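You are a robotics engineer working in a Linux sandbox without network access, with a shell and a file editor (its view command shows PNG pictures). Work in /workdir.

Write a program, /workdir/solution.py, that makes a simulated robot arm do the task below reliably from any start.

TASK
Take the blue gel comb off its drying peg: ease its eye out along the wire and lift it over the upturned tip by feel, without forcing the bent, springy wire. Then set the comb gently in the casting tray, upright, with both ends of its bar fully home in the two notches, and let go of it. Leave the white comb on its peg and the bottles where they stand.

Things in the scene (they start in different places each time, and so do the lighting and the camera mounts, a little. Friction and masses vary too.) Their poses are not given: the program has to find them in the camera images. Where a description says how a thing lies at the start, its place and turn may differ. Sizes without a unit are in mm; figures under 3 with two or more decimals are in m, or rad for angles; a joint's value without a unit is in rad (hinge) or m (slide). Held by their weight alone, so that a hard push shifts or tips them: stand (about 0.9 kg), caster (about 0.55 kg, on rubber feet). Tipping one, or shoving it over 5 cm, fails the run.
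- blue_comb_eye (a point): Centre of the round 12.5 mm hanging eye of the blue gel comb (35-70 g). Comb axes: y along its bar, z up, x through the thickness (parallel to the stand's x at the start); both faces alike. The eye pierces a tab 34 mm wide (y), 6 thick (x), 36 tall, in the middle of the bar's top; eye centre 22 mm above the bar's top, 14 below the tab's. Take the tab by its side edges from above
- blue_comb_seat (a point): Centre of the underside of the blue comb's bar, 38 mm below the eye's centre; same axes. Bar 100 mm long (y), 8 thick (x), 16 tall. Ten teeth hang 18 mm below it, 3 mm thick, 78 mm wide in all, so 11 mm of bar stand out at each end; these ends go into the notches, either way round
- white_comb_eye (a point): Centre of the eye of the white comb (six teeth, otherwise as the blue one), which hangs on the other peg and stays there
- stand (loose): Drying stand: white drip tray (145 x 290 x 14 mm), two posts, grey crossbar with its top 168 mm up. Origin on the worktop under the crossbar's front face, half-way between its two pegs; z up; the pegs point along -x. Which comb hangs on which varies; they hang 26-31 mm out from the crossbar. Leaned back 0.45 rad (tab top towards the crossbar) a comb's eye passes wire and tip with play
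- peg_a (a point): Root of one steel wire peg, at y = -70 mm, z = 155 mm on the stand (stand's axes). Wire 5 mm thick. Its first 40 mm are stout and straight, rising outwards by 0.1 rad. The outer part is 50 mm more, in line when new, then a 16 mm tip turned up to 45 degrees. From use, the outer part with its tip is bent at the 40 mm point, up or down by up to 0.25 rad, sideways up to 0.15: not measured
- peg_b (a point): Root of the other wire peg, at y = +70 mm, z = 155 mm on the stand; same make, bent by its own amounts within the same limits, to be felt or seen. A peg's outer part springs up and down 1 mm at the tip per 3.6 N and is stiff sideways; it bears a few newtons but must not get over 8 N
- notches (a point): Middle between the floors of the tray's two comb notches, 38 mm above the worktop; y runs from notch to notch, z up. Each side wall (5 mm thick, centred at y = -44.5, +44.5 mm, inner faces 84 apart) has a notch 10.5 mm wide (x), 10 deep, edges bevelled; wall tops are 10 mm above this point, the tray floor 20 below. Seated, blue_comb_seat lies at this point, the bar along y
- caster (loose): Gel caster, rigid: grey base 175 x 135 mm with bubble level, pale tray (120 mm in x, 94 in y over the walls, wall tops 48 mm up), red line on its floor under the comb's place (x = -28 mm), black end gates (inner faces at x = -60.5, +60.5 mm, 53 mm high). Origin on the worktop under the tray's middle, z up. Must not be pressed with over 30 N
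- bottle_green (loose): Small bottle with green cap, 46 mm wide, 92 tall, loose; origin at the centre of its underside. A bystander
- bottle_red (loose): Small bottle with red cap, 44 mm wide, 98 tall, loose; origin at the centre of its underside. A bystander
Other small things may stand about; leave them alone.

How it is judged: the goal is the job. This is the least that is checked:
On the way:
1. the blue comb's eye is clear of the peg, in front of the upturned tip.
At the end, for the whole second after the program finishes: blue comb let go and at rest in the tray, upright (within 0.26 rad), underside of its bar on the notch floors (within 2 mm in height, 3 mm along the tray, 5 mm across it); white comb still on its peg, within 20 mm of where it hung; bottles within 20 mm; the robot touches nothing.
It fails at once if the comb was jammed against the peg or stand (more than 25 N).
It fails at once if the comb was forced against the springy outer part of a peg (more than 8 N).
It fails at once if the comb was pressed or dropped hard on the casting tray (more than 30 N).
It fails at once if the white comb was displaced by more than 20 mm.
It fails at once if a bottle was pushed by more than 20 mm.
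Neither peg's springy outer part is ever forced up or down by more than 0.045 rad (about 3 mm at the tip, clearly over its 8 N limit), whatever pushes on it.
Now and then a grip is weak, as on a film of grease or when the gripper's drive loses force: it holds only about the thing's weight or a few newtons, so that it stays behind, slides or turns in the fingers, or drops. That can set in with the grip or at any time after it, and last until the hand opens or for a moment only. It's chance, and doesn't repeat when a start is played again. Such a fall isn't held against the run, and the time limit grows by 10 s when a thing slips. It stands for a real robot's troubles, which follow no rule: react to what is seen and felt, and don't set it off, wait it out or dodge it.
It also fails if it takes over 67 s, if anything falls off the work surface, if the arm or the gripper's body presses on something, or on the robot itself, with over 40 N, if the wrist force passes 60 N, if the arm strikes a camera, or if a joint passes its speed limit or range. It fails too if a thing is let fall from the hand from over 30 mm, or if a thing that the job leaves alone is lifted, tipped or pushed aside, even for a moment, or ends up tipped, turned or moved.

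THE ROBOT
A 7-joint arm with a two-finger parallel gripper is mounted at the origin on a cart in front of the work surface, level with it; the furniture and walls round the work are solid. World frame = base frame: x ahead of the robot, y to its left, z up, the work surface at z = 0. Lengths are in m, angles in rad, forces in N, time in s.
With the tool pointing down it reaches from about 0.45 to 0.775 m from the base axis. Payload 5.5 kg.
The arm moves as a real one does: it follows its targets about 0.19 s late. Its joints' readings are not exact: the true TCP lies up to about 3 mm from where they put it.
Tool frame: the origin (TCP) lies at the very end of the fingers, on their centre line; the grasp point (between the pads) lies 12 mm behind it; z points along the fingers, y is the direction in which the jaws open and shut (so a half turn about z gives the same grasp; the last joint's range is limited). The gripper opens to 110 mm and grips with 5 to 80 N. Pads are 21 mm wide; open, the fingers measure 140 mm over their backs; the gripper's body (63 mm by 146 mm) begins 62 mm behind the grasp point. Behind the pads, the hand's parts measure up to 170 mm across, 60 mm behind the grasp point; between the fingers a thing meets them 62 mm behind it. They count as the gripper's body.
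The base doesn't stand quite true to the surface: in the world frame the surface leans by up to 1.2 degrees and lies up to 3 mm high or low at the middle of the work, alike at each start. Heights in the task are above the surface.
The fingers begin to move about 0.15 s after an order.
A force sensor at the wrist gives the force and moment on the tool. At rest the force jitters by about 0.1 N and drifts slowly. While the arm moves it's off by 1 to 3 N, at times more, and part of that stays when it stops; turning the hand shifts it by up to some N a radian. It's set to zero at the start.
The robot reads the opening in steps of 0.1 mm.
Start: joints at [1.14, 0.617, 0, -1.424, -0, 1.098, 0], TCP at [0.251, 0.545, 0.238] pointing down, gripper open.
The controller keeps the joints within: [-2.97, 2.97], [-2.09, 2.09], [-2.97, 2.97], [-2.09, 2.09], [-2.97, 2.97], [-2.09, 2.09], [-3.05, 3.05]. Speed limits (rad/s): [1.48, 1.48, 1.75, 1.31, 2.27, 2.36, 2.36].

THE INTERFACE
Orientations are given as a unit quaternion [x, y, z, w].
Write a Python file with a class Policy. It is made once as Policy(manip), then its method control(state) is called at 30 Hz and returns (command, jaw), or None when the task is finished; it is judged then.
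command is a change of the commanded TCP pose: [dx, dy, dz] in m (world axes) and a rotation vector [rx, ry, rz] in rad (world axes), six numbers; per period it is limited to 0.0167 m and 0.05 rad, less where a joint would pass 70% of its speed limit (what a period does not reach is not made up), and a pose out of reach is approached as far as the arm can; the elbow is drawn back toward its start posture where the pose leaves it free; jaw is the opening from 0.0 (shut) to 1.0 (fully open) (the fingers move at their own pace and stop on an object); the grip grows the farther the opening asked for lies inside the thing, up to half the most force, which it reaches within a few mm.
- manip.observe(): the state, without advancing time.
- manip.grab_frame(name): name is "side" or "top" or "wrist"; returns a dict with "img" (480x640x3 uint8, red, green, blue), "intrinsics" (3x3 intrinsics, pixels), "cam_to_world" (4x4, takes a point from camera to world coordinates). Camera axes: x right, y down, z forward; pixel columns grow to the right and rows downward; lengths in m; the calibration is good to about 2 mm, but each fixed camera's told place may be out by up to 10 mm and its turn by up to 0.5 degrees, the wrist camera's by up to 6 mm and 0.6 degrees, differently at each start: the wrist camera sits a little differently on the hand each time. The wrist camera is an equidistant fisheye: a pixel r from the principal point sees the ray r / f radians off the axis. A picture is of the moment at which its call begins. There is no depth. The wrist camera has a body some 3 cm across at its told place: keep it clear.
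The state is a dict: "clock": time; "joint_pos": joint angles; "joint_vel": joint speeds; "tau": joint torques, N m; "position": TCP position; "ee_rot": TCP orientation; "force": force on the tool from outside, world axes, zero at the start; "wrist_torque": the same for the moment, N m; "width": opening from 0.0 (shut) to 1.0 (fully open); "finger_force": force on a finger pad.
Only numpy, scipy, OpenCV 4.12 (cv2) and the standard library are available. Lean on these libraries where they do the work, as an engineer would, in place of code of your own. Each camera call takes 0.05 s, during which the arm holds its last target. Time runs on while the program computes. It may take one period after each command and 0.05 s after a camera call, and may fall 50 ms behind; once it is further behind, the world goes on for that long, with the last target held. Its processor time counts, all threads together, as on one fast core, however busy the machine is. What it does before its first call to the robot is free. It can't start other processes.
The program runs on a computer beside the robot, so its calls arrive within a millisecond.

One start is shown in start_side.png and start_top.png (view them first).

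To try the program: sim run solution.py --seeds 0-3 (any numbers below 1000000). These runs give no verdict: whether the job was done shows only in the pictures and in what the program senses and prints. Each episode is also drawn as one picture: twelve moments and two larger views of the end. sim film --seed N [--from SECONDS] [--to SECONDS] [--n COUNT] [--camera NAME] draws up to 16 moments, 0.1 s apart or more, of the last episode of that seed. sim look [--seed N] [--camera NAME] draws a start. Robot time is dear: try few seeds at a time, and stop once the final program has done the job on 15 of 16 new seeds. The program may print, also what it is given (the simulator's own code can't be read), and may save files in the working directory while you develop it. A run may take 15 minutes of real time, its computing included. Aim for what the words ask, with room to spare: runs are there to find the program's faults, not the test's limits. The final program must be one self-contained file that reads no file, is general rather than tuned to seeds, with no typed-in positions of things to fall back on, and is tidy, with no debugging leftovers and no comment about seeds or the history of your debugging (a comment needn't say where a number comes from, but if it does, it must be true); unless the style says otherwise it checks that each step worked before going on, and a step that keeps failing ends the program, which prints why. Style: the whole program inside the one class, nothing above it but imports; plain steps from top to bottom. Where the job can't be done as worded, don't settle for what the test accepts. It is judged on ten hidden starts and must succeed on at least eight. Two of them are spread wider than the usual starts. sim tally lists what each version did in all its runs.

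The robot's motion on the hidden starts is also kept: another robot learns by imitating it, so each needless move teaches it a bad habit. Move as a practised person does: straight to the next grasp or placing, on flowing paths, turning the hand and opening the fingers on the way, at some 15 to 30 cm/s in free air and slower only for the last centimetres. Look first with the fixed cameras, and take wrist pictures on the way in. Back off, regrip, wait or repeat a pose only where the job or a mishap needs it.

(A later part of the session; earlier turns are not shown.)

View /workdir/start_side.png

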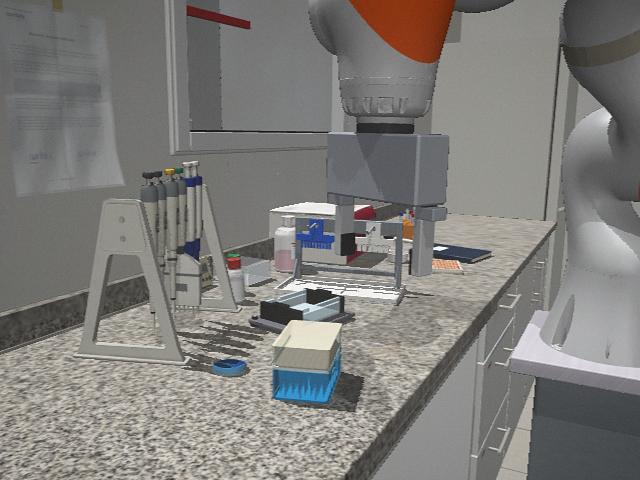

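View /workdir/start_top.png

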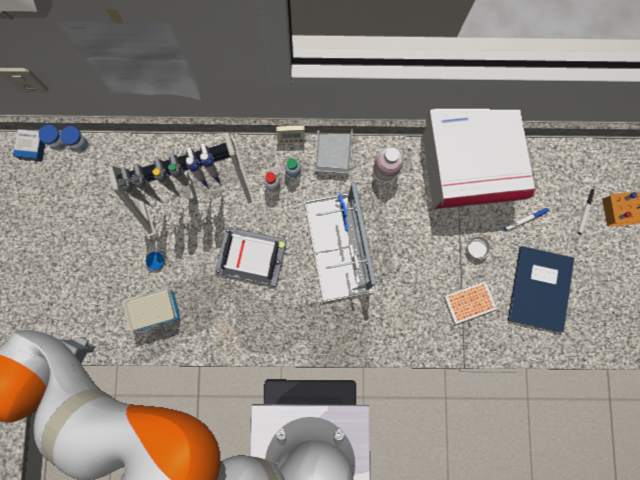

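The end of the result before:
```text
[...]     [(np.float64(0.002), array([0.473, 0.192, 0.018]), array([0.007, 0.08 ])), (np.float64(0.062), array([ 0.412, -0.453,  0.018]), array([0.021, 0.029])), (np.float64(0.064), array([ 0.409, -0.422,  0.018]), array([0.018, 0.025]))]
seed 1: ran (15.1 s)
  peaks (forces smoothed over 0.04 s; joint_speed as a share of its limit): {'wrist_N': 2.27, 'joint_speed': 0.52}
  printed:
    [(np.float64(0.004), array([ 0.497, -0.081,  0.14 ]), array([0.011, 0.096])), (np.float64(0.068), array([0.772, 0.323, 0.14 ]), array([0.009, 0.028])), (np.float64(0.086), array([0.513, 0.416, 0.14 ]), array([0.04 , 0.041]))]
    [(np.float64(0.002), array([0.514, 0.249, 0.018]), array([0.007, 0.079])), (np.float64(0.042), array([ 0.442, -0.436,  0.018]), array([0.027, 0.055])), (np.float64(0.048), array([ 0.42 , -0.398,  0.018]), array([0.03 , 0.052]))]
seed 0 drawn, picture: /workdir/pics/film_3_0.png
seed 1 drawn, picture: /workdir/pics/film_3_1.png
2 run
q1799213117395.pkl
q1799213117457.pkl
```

```bash
cd /workdir; cat > v.py <<'E'
import pickle,sys,cv2,numpy as np,glob
top,log,fr=pickle.load(open(sys.argv[1],'rb'))
ims=[f['img'][:,:,::-1].copy() for s,f in fr]
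for i,im in enumerate(ims): cv2.putText(im,str(i),(5,25),0,.9,(0,255,255),2)
idx=[int(a) for a in sys.argv[2].split(',')]
ims=[ims[i] for i in idx]
while len(ims)%3: ims.append(ims[0]*0)
print(len(fr))
cv2.imwrite(sys.argv[3],np.vstack([np.hstack(ims[k:k+3]) for k in range(0,len(ims),3)]))
E
f=(d/q*); python3 v.py ${f[0]} 3,5,7,10,14,18,19,21,22 m.png;python3 v.py ${f[1]} 3,5,7,10,14,18,19,21,22 m2.png
```

View /workdir/m.png

View /workdir/m2.png

```text
23
23
```

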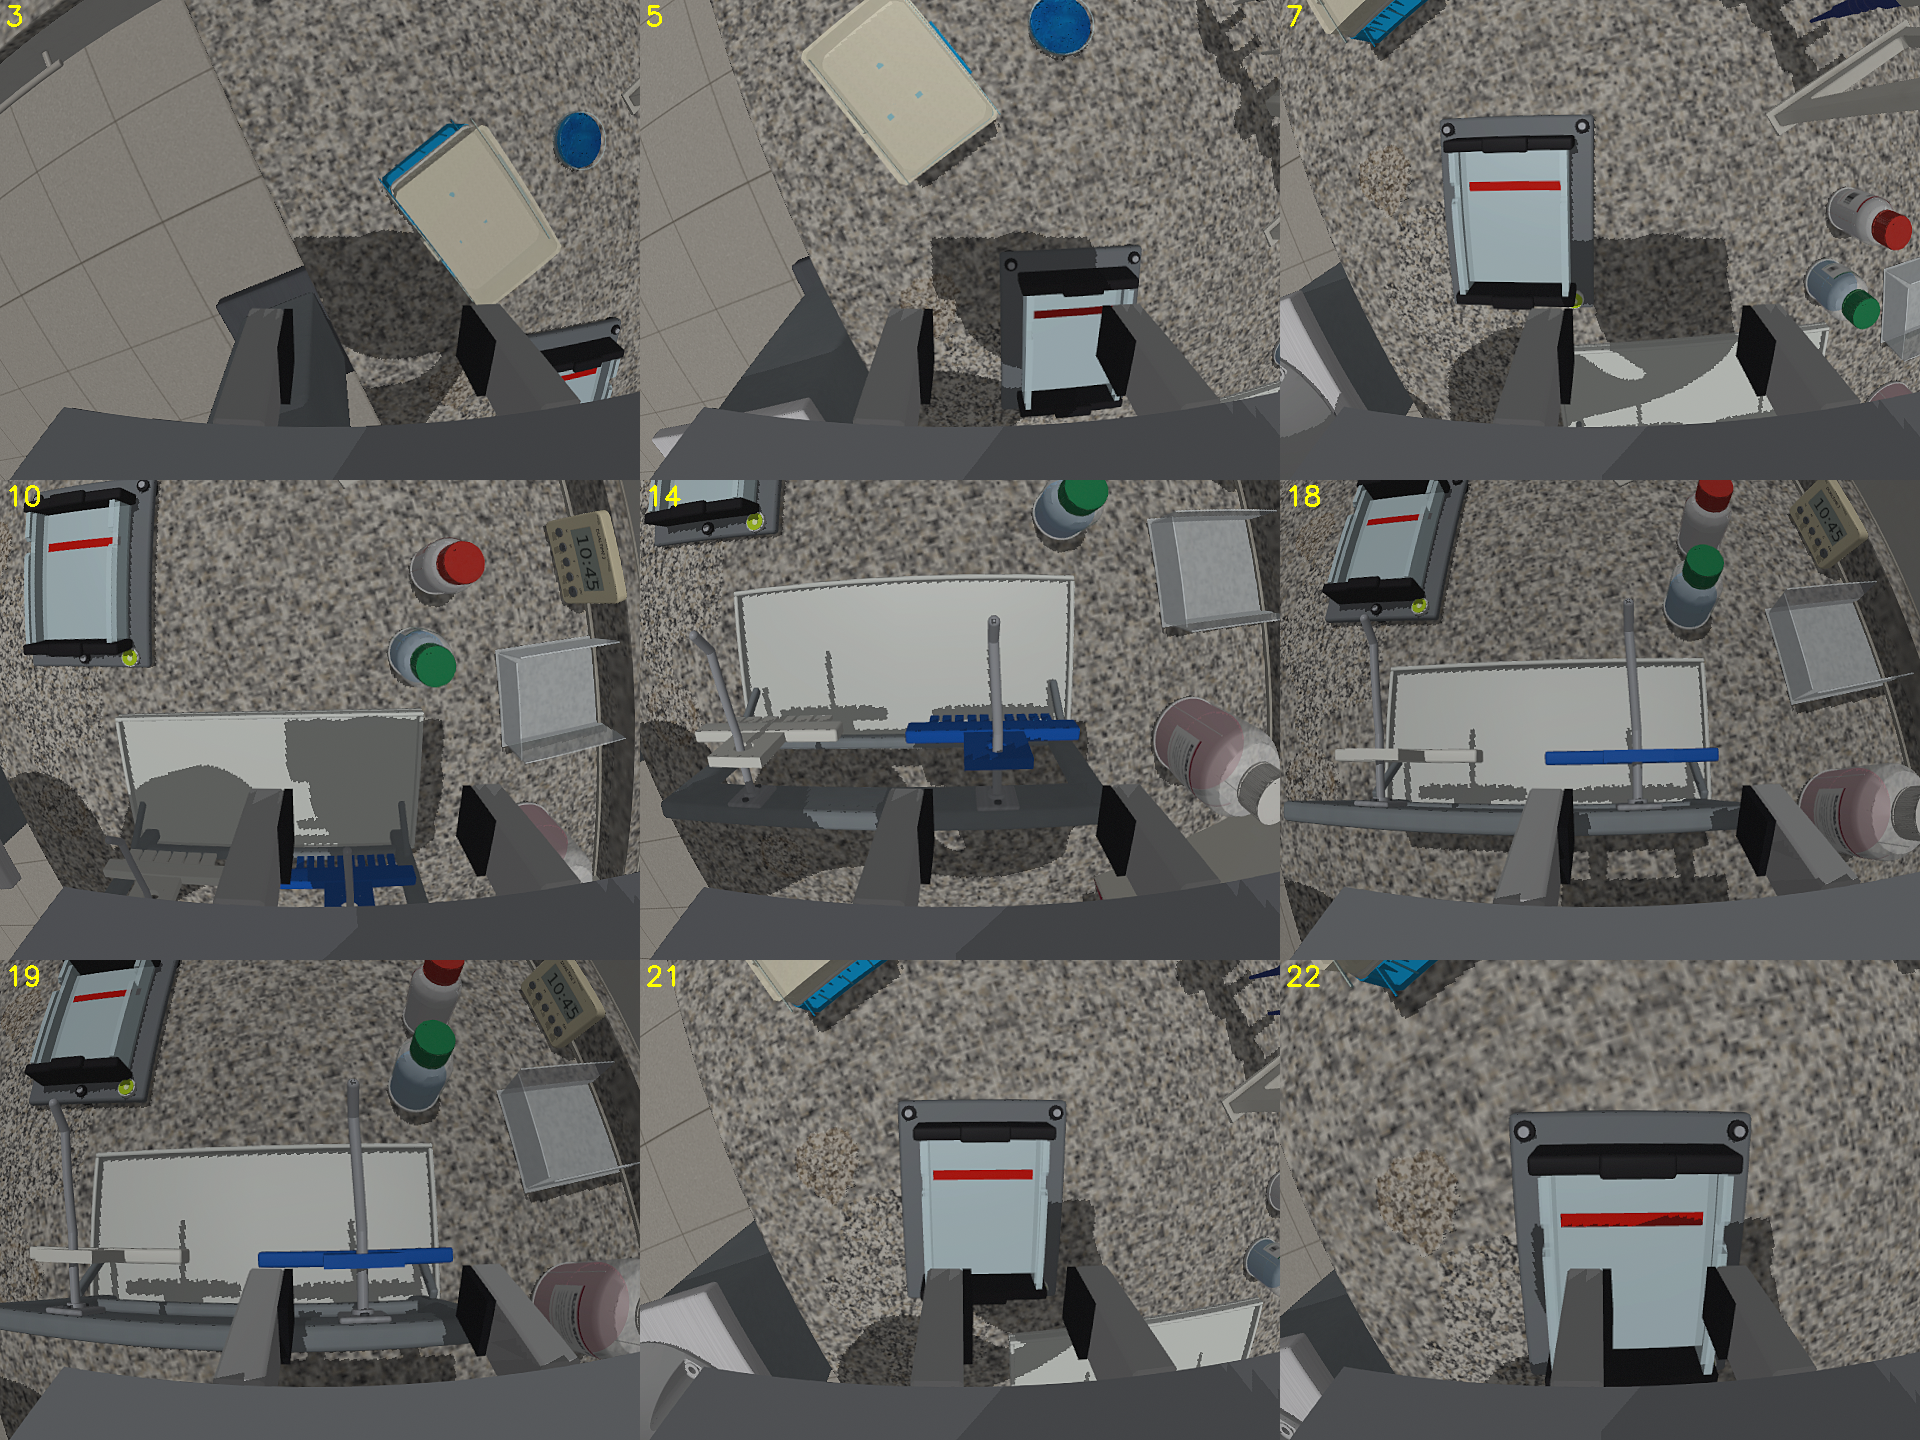

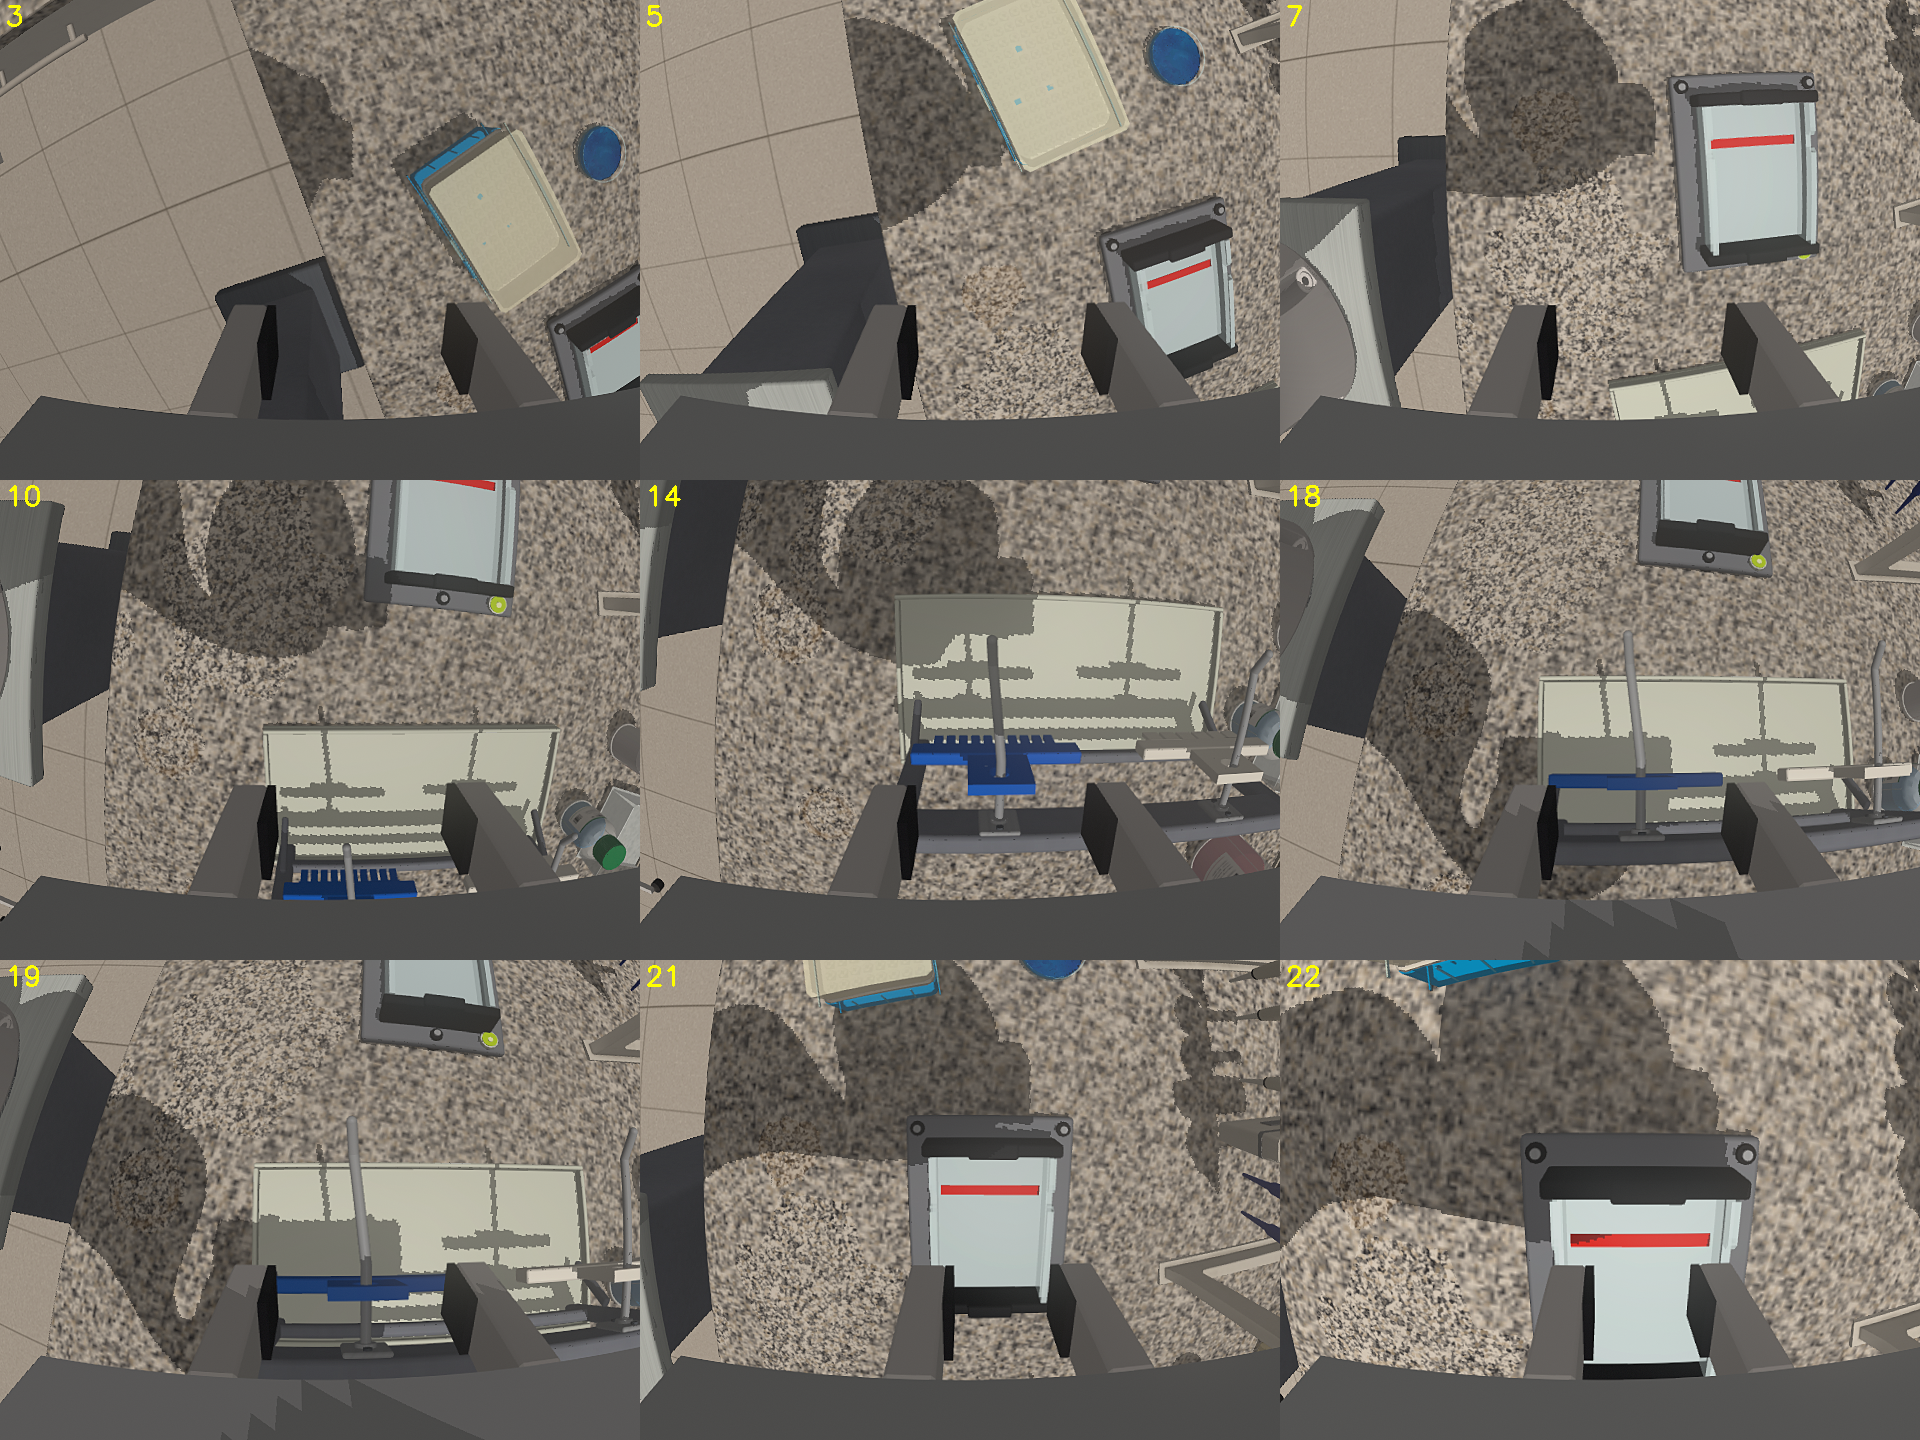

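```bash
cd /workdir; cat > v2.py <<'E'
import pickle,sys,cv2,numpy as np,glob
from scipy.spatial.transform import Rotation as Ro
np.set_printoptions(precision=4,suppress=True,linewidth=200)
fs=sorted(glob.glob('d/q*'));rows=[]
for fn in fs:
    top,log,fr=pickle.load(open(fn,'rb'))
    rows.append(np.hstack([cv2.resize(fr[i][1]['img'][120:420,250:490,::-1],None,fx=2.6,fy=2.6,interpolation=cv2.INTER_CUBIC) for i in (12,13,14)]))
    for st,f in fr[::3]:
        T=np.eye(4);T[:3,:3]=Ro.from_quat(st['ee_rot']).as_matrix();T[:3,3]=st['position']
        M=np.linalg.inv(T)@f['cam_to_world'];print(M[:3,3],Ro.from_matrix(M[:3,:3]).as_rotvec(),st['width'])
    print(f['intrinsics'])
for st,p,R in log[::5]:
    print(round(st['clock'],2),((p-st['position'])*1000).round(2),Ro.from_matrix(R@Ro.from_quat(st['ee_rot']).as_matrix().T).as_rotvec().round(3),st['force'].round(2),st['wrist_torque'].round(3),round(st['width'],3))
cv2.imwrite('m.png',np.vstack(rows))
E
python3 v2.py
```

View /workdir/m.png

```text
[-0.0718  0.0161 -0.1386] [-0.2248  0.2239 -1.5599] 0.9995294117647059
[-0.0718  0.0161 -0.1386] [-0.2248  0.2239 -1.5599] 0.5499366515837104
[-0.0718  0.0161 -0.1386] [-0.2248  0.224  -1.5599] 0.5499366515837104
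[-0.0718  0.0161 -0.1386] [-0.2248  0.2239 -1.5599] 0.5499366515837104
[-0.0718  0.0161 -0.1386] [-0.2248  0.224  -1.5599] 0.5499366515837104
[-0.0718  0.0161 -0.1386] [-0.2248  0.224  -1.5599] 0.5499366515837104
[-0.0718  0.0161 -0.1386] [-0.2248  0.224  -1.5599] 0.5499366515837104
[-0.0719  0.0161 -0.1386] [-0.2248  0.2239 -1.5599] 0.31015384615384617
[[434.6887   0.     324.2884]
 [  0.     434.6887 238.3004]
 [  0.       0.       1.    ]]
[-0.0718  0.0161 -0.1386] [-0.2248  0.2239 -1.5599] 0.9995294117647059
[-0.0718  0.0161 -0.1386] [-0.2248  0.224  -1.5599] 0.5499366515837104
[-0.0718  0.0161 -0.1386] [-0.2248  0.224  -1.5599] 0.5499366515837104
[-0.0718  0.0161 -0.1386] [-0.2248  0.224  -1.5599] 0.5499366515837104
[-0.0718  0.0161 -0.1386] [-0.2248  0.224  -1.5599] 0.5499366515837104
[-0.0719  0.0161 -0.1386] [-0.2248  0.2239 -1.5599] 0.5499366515837104
[-0.0718  0.0161 -0.1386] [-0.2248  0.2239 -1.5599] 0.5499366515837104
[-0.0718  0.0161 -0.1386] [-0.2248  0.2239 -1.5599] 0.31015384615384617
[[434.6887   0.     324.2884]
 [  0.     434.6887 238.3004]
 [  0.       0.       1.    ]]
0.0 [ 0.12 -0.27  0.  ] [-0.  0.  0.] [0. 0. 0.] [ 0.003 -0.007  0.002] 1.0
0.27 [ 3.75 -8.64  0.12] [-0.    -0.     0.011] [-0.17  0.81 -0.15] [ 0.044  0.017 -0.004] 0.985
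0.48 [  8.67 -20.15   0.26] [-0.    -0.     0.026] [-0.08  1.7   0.33] [ 0.057  0.023 -0.008] 0.563
0.65 [ 14.75 -34.52   0.43] [-0.    -0.     0.044] [-0.31  1.32 -1.16] [ 0.064  0.028 -0.004] 0.55
0.87 [ 18.14 -42.86   0.47] [-0.    -0.     0.054] [-0.83  1.66 -0.86] [0.087 0.036 0.004] 0.55
1.08 [ 18.49 -44.68   0.44] [-0.     0.     0.057] [-0.93  0.34  0.66] [-0.026 -0.02  -0.006] 0.55
1.25 [ 24.22 -58.24   0.6 ] [-0.     0.     0.074] [-0.25  1.41  0.22] [0.062 0.031 0.001] 0.55
1.47 [ 23.66 -57.24   0.59] [-0.     0.     0.073] [ 0.25  2.82 -1.3 ] [0.078 0.03  0.003] 0.55
1.68 [ 20.53 -50.86   0.54] [0.    0.    0.065] [ 1.27 -2.38  0.12] [-0.193 -0.101  0.005] 0.55
1.85 [ 25.05 -60.85   0.7 ] [-0.     0.     0.077] [0.78 2.09 3.33] [0.045 0.013 0.002] 0.55
2.07 [ 21.23 -51.96   0.6 ] [-0.     0.     0.067] [-0.12  1.63  0.07] [0.038 0.005 0.011] 0.55
2.23 [ 22.27 -54.24   0.67] [-0.     0.     0.069] [ 3.01  1.6  -0.92] [ 0.008 -0.001  0.007] 0.55
2.45 [ 17.93 -43.42   0.54] [-0.    -0.     0.055] [ 0.06 -0.28  0.45] [ 0.02  -0.001  0.006] 0.55
2.67 [ 12.08 -29.43   0.35] [-0.     0.     0.038] [0.91 0.23 1.63] [-0.05  -0.016  0.004] 0.55
2.83 [  9.65 -23.27   0.28] [-0.    0.    0.03] [0.98 0.32 0.5 ] [-0.019 -0.016 -0.006] 0.55
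3.05 [ 3.14 -7.61  0.1 ] [0.   0.   0.01] [ 0.59 -0.5  -0.58] [-0.03  -0.015  0.004] 0.55
3.22 [ 0.72 -1.76  0.02] [0.    0.    0.003] [ 1.02  0.67 -0.16] [-0.02  -0.003  0.013] 0.55
3.38 [ 0.13 -0.35 -0.  ] [-0.     0.     0.001] [ 0.46  0.65 -0.16] [-0.007 -0.004  0.004] 0.55
3.55 [ 0.11 -0.45 -0.07] [-0.  0.  0.] [ 0.64  1.19 -0.03] [-0.003  0.003  0.003] 0.55
3.77 [  2.52 -11.33  -1.93] [-0.  0. -0.] [ 0.36  2.18 -0.32] [0.053 0.01  0.006] 0.55
3.98 [  4.69 -21.37  -3.66] [-0.  0. -0.] [ 0.16  0.62 -0.59] [-0.044 -0.025  0.009] 0.55
4.15 [  7.26 -33.3   -5.69] [-0.  0. -0.] [0.74 1.3  0.77] [0.05  0.013 0.013] 0.55
4.37 [  5.86 -27.73  -4.76] [-0.  0.  0.] [ 2.01 -1.38  1.82] [-0.118 -0.028  0.004] 0.55
4.53 [  5.56 -26.01  -4.46] [-0. -0.  0.] [1.27 1.05 0.5 ] [ 0.004 -0.004  0.011] 0.55
4.75 [ 1.73 -8.31 -1.42] [ 0. -0.  0.] [ 1.25 -0.05  0.36] [-0.076 -0.016  0.003] 0.55
4.92 [ 0.39 -1.8  -0.31] [ 0. -0.  0.] [ 0.47  0.58 -0.26] [-0.023 -0.001  0.008] 0.55
5.08 [ 0.08 -0.35 -0.06] [-0. -0.  0.] [0.35 1.1  0.09] [-0.008 -0.005  0.006] 0.55
5.25 [ 0.03 -0.16 -0.04] [0.001 0.    0.   ] [ 0.43  1.01 -0.  ] [0.002 0.004 0.003] 0.55
5.47 [ 0.65 -2.95 -0.68] [ 0.042  0.009 -0.   ] [0.21 1.57 0.22] [0.022 0.008 0.008] 0.55
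5.68 [ 1.31 -5.47 -1.15] [ 0.08   0.017 -0.   ] [ 0.79  0.46 -0.69] [-0.098 -0.029  0.003] 0.55
5.85 [ 2.11 -8.52 -1.69] [ 0.125  0.026 -0.   ] [0.29 1.5  0.02] [-0.14  -0.037  0.002] 0.55
6.07 [ 1.87 -6.99 -1.08] [0.105 0.02  0.   ] [ 1.47 -1.47  0.67] [-0.408 -0.098  0.012] 0.55
6.23 [ 1.66 -6.65 -1.12] [0.098 0.019 0.   ] [ 0.2   1.6  -0.01] [-0.451 -0.112  0.002] 0.55
6.45 [ 0.53 -2.04 -0.24] [0.032 0.006 0.   ] [ 1.29 -0.39 -0.94] [-0.623 -0.161 -0.   ] 0.55
6.62 [ 0.14 -0.39  0.03] [0.007 0.001 0.   ] [ 0.64  0.45 -0.66] [-0.626 -0.148  0.003] 0.55
6.78 [ 0.02 -0.06  0.01] [0.001 0.    0.   ] [ 0.49  0.52 -0.32] [-0.625 -0.159  0.004] 0.55
6.95 [-0.03  0.1  -0.24] [0. 0. 0.] [ 0.67  0.76 -0.37] [-0.619 -0.147 -0.001] 0.55
7.17 [-0.71  3.06 -6.46] [0. 0. 0.] [ 0.48  0.7  -0.  ] [-0.623 -0.139  0.012] 0.55
7.33 [ -1.31   5.82 -12.29] [0. 0. 0.] [0.15 0.02 0.4 ] [-0.624 -0.141  0.003] 0.55
7.5 [ -1.25   5.3  -11.18] [-0.  0.  0.] [0.64 0.06 0.55] [-0.627 -0.147  0.006] 0.55
7.67 [-0.46  1.86 -3.91] [-0. -0. -0.] [ 0.54 -0.48 -0.81] [-0.63  -0.152  0.001] 0.55
7.83 [-0.07  0.38 -0.83] [-0. -0. -0.] [ 0.32  0.66 -0.08] [-0.62  -0.148  0.009] 0.55
8.0 [-0.02  0.06 -0.17] [-0. -0. -0.] [ 0.68  0.44 -0.  ] [-0.634 -0.147  0.003] 0.55
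8.22 [-0.33  1.46  0.41] [-0. -0.  0.] [ 0.78  0.41 -0.31] [-0.637 -0.147  0.009] 0.55
8.38 [-1.84  8.12  2.43] [ 0. -0. -0.] [ 0.62 -0.12  0.14] [-0.649 -0.152  0.004] 0.39
8.55 [-3.46 15.36  4.56] [ 0. -0.  0.] [ 0.48  0.38 -0.52] [-0.657 -0.157  0.   ] 0.313
8.72 [-4.73 20.67  6.12] [-0. -0.  0.] [ 0.54 -0.11 -1.03] [-0.647 -0.152  0.008] 0.31
8.88 [-5.47 23.64  6.98] [-0.  0.  0.] [ 0.46 -0.65 -0.78] [-0.639 -0.15   0.009] 0.31
9.05 [-5.64 24.17  7.13] [-0.  0.  0.] [ 1.64  0.19 -0.99] [-0.63  -0.153  0.004] 0.31
9.22 [-5.22 22.27  6.57] [-0.  0.  0.] [1.06 0.56 0.42] [-0.621 -0.154  0.003] 0.31
9.38 [-4.22 17.91  5.28] [-0.  0. -0.] [-0.58  0.36 -0.37] [-0.607 -0.142  0.004] 0.31
9.55 [-2.63 11.12  3.27] [-0.  0. -0.] [0.9  1.47 0.13] [-0.596 -0.14  -0.002] 0.31
9.72 [-0.85  3.45  1.  ] [-0.  0. -0.] [ 0.63  0.83 -0.01] [-0.587 -0.137  0.001] 0.31
9.88 [-0.18  0.72  0.2 ] [-0.  0. -0.] [ 0.52  0.35 -0.3 ] [-0.614 -0.15   0.015] 0.31
10.05 [-0.03  0.13  0.03] [-0. -0. -0.] [ 0.62  0.48 -0.26] [-0.62  -0.146  0.003] 0.31
10.27 [ 0.48  2.97 -0.05] [-0.006 -0.001 -0.001] [ 0.75  0.14 -0.52] [-0.63  -0.146  0.009] 0.31
10.43 [ 2.74 16.67 -0.23] [-0.031 -0.006 -0.004] [ 0.57 -0.8   0.34] [-0.679 -0.144  0.003] 0.31
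10.6 [ 5.09 31.3  -0.42] [-0.059 -0.012 -0.008] [ 1.99 -0.88 -0.67] [-0.644 -0.132  0.011] 0.31
10.77 [ 6.8  42.27 -0.49] [-0.078 -0.017 -0.011] [-0.65  0.39 -0.85] [-0.567 -0.116  0.01 ] 0.31
10.93 [ 7.71 48.56 -0.48] [-0.089 -0.021 -0.012] [1.05 0.65 1.37] [-0.466 -0.107  0.007] 0.31
11.1 [ 7.83 49.89 -0.45] [-0.091 -0.022 -0.013] [-0.12  0.02  0.77] [-0.345 -0.09   0.009] 0.31
11.27 [ 7.19 46.03 -0.43] [-0.085 -0.021 -0.012] [1.24 0.76 0.26] [-0.215 -0.053  0.013] 0.31
11.43 [ 5.71 37.01 -0.37] [-0.069 -0.017 -0.01 ] [-0.31  0.15 -1.2 ] [-0.099 -0.048 -0.003] 0.31
11.6 [ 3.54 22.9  -0.24] [-0.043 -0.011 -0.007] [-0.88  1.88 -0.22] [ 0.005 -0.027  0.012] 0.31
11.77 [ 1.13  7.05 -0.04] [-0.014 -0.004 -0.003] [0.8  2.04 0.51] [ 0.072 -0.025  0.005] 0.31
11.93 [0.26 1.42 0.01] [-0.003 -0.001 -0.001] [0.85 0.8  0.37] [ 0.026 -0.007  0.014] 0.31
12.1 [0.06 0.27 0.01] [-0.001 -0.    -0.   ] [ 0.77  0.78 -0.2 ] [-0.006 -0.009  0.011] 0.31
12.32 [-0.01  0.04 -3.07] [-0.  0. -0.] [0.53 0.54 0.18] [ 0.002 -0.005  0.004] 0.31
12.48 [ -0.08  -0.04 -16.4 ] [-0.  0. -0.] [-0.06  0.91  1.35] [ 0.002 -0.003  0.004] 0.31
12.65 [ -0.12  -0.06 -28.38] [-0.  0. -0.] [0.75 0.71 1.74] [-0.001 -0.004  0.01 ] 0.31
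12.82 [ -0.24  -0.12 -33.85] [-0.  0.  0.] [1.07 0.72 0.81] [0.008 0.002 0.003] 0.31
12.98 [ -0.26  -0.13 -31.63] [-0.  0. -0.] [ 1.07 -0.64  0.69] [ 0.002 -0.003  0.018] 0.31
13.15 [ -0.17  -0.1  -21.48] [-0. -0.  0.] [0.28 1.82 0.33] [ 0.007 -0.007  0.013] 0.31
13.32 [ 0.01 -0.01 -6.88] [ 0. -0. -0.] [ 1.19  1.56 -1.07] [ 0.002 -0.004  0.008] 0.31
13.48 [ 0.03  0.01 -1.42] [ 0. -0.  0.] [ 0.28  0.46 -0.09] [-0.002 -0.009  0.013] 0.31
13.65 [-0.    0.   -0.28] [ 0. -0.  0.] [ 0.8   0.78 -0.02] [-0.005 -0.01   0.008] 0.31
```

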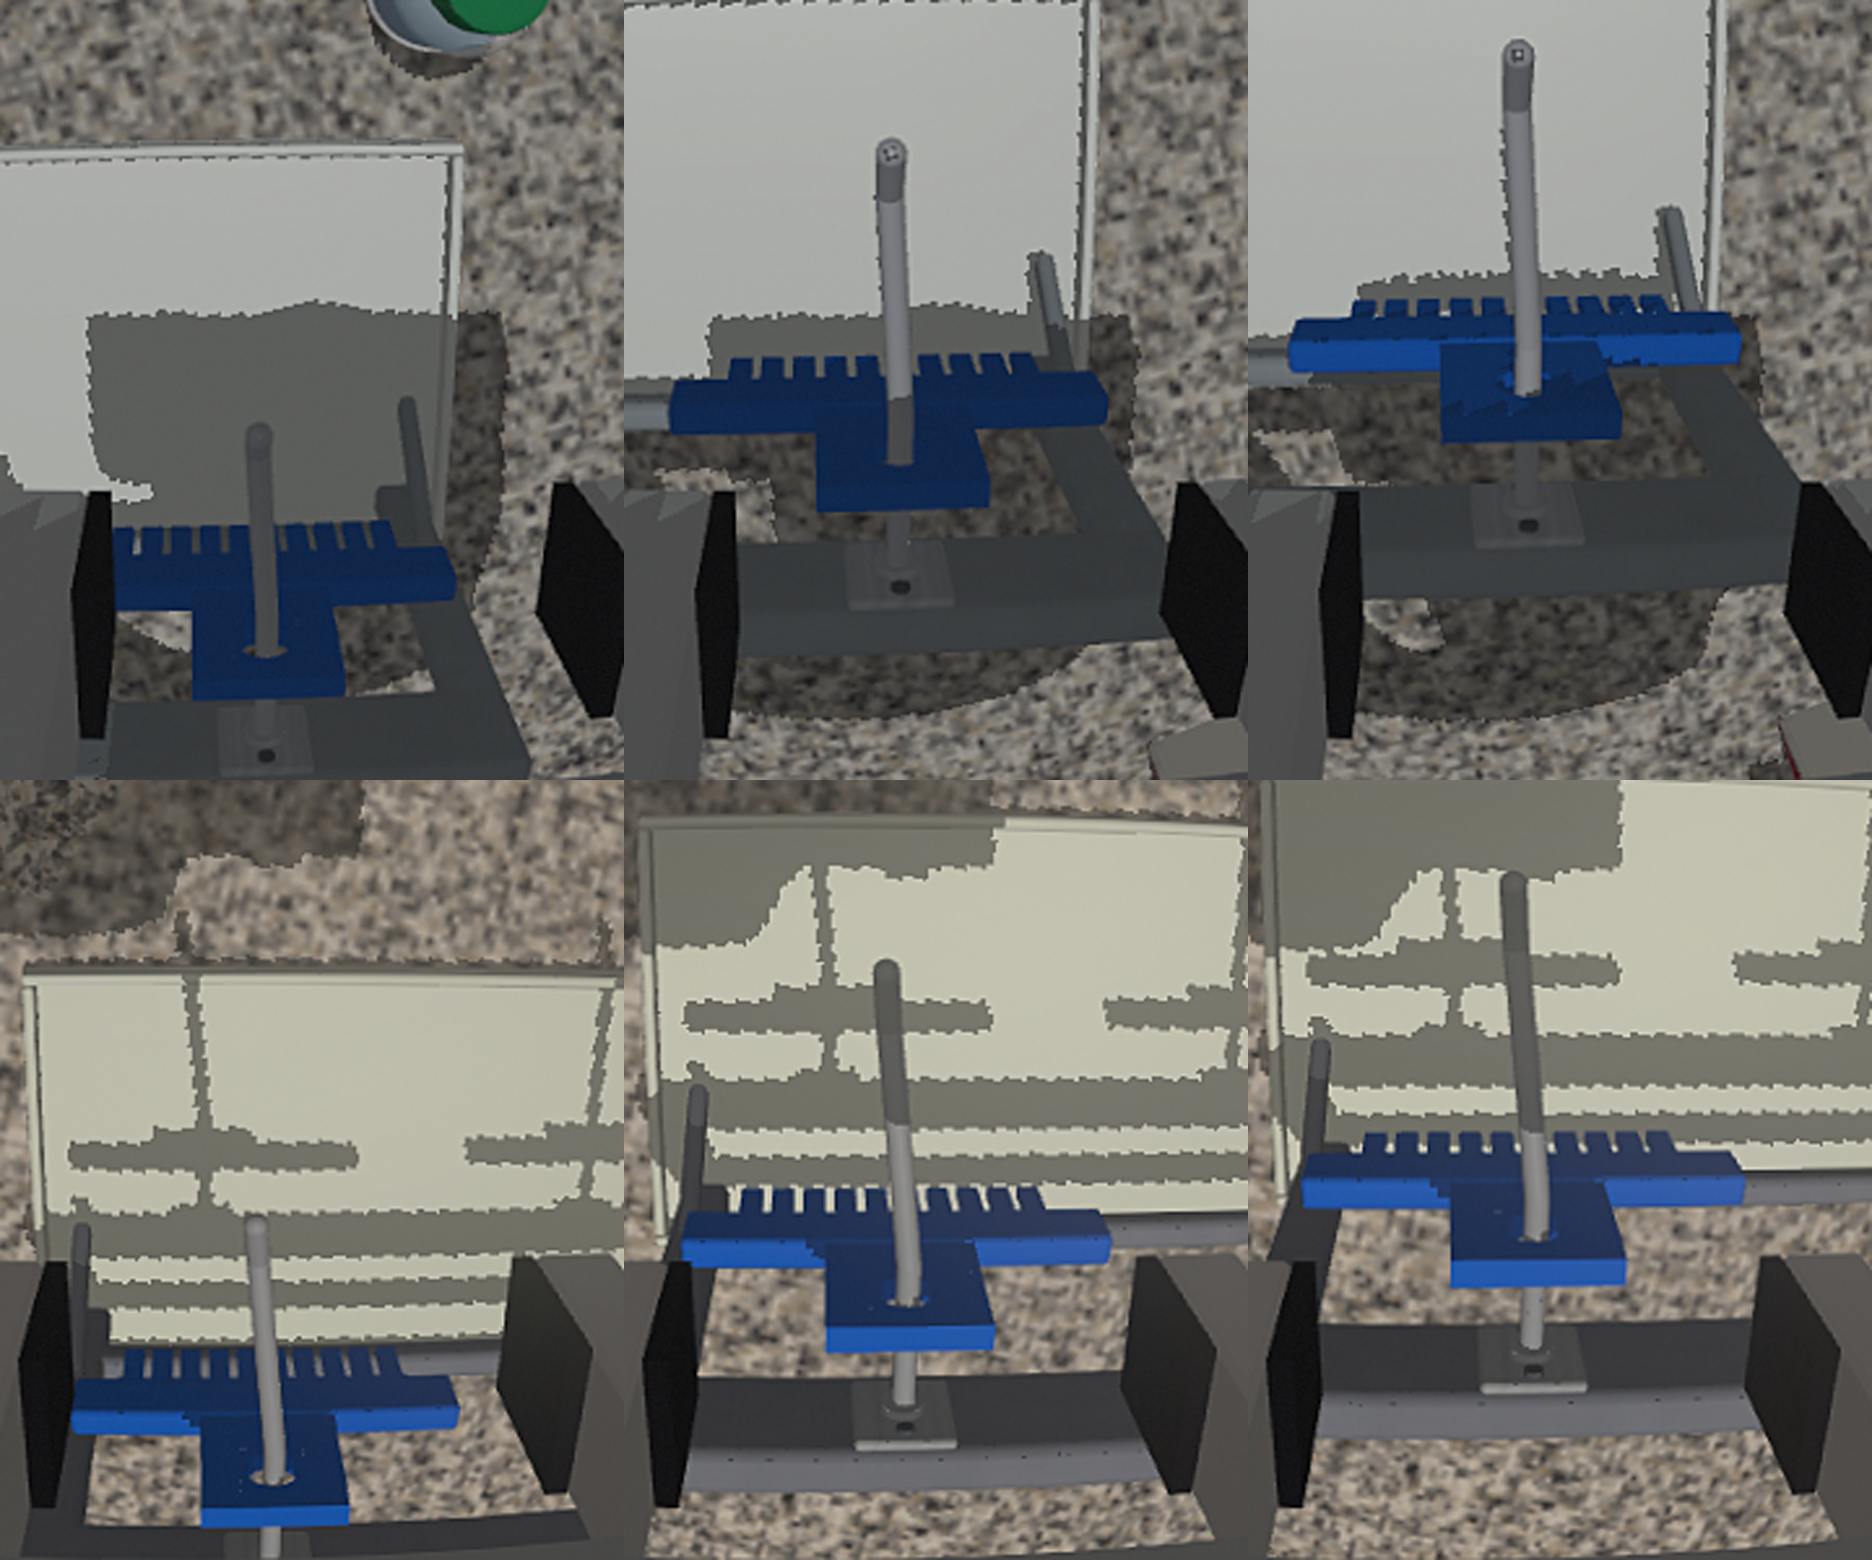

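```bash
cd /workdir; cat > v2.py <<'E'
import pickle,sys,cv2,numpy as np,glob
fs=sorted(glob.glob('d/q*'))
top,log,fr=pickle.load(open(fs[1],'rb'))
g=lambda im:(255*(im/255.)**.6).astype(np.uint8)
a=cv2.resize(g(fr[10][1]['img'][280:440,170:570,::-1]),None,fx=4.5,fy=4.5,interpolation=cv2.INTER_NEAREST)
top,log,fr=pickle.load(open(fs[0],'rb'))
b=cv2.resize(g(fr[22][1]['img'][180:440,170:570,::-1]),None,fx=4.5,fy=4.5,interpolation=cv2.INTER_NEAREST)
cv2.imwrite('m.png',np.vstack([a,b]))
im=fr[14][1]['img']
print(im[200,345:368]); print(im[340,268:300,1]); print(im[282:294,340])
E
python3 v2.py
```

View /workdir/m.png

```text
[[171 172 169]
 [173 174 171]
 [176 177 174]
 [181 183 179]
 [163 164 161]
 [ 79  80  82]
 [105 105 110]
 [115 118 123]
 [120 123 127]
 [122 124 128]
 [123 125 128]
 [120 123 128]
 [119 120 124]
 [114 116 120]
 [100 104 106]
 [ 94  96  98]
 [140 142 140]
 [176 179 175]
 [171 174 170]
 [170 172 169]
 [171 173 170]
 [170 173 169]
 [171 173 170]]
[78 78 78 77 77 77 78 77 78 79 52 10 15 17 14 18 18 14 15 15 17 18 18 17
 13 31 59 66 63 63 63 63]
[[15 40 79]
 [18 41 79]
 [17 40 78]
 [16 40 79]
 [18 40 78]
 [14 39 79]
 [14 40 79]
 [17 40 77]
 [61 62 71]
 [82 78 69]
 [76 73 69]
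 [70 68 63]]
```

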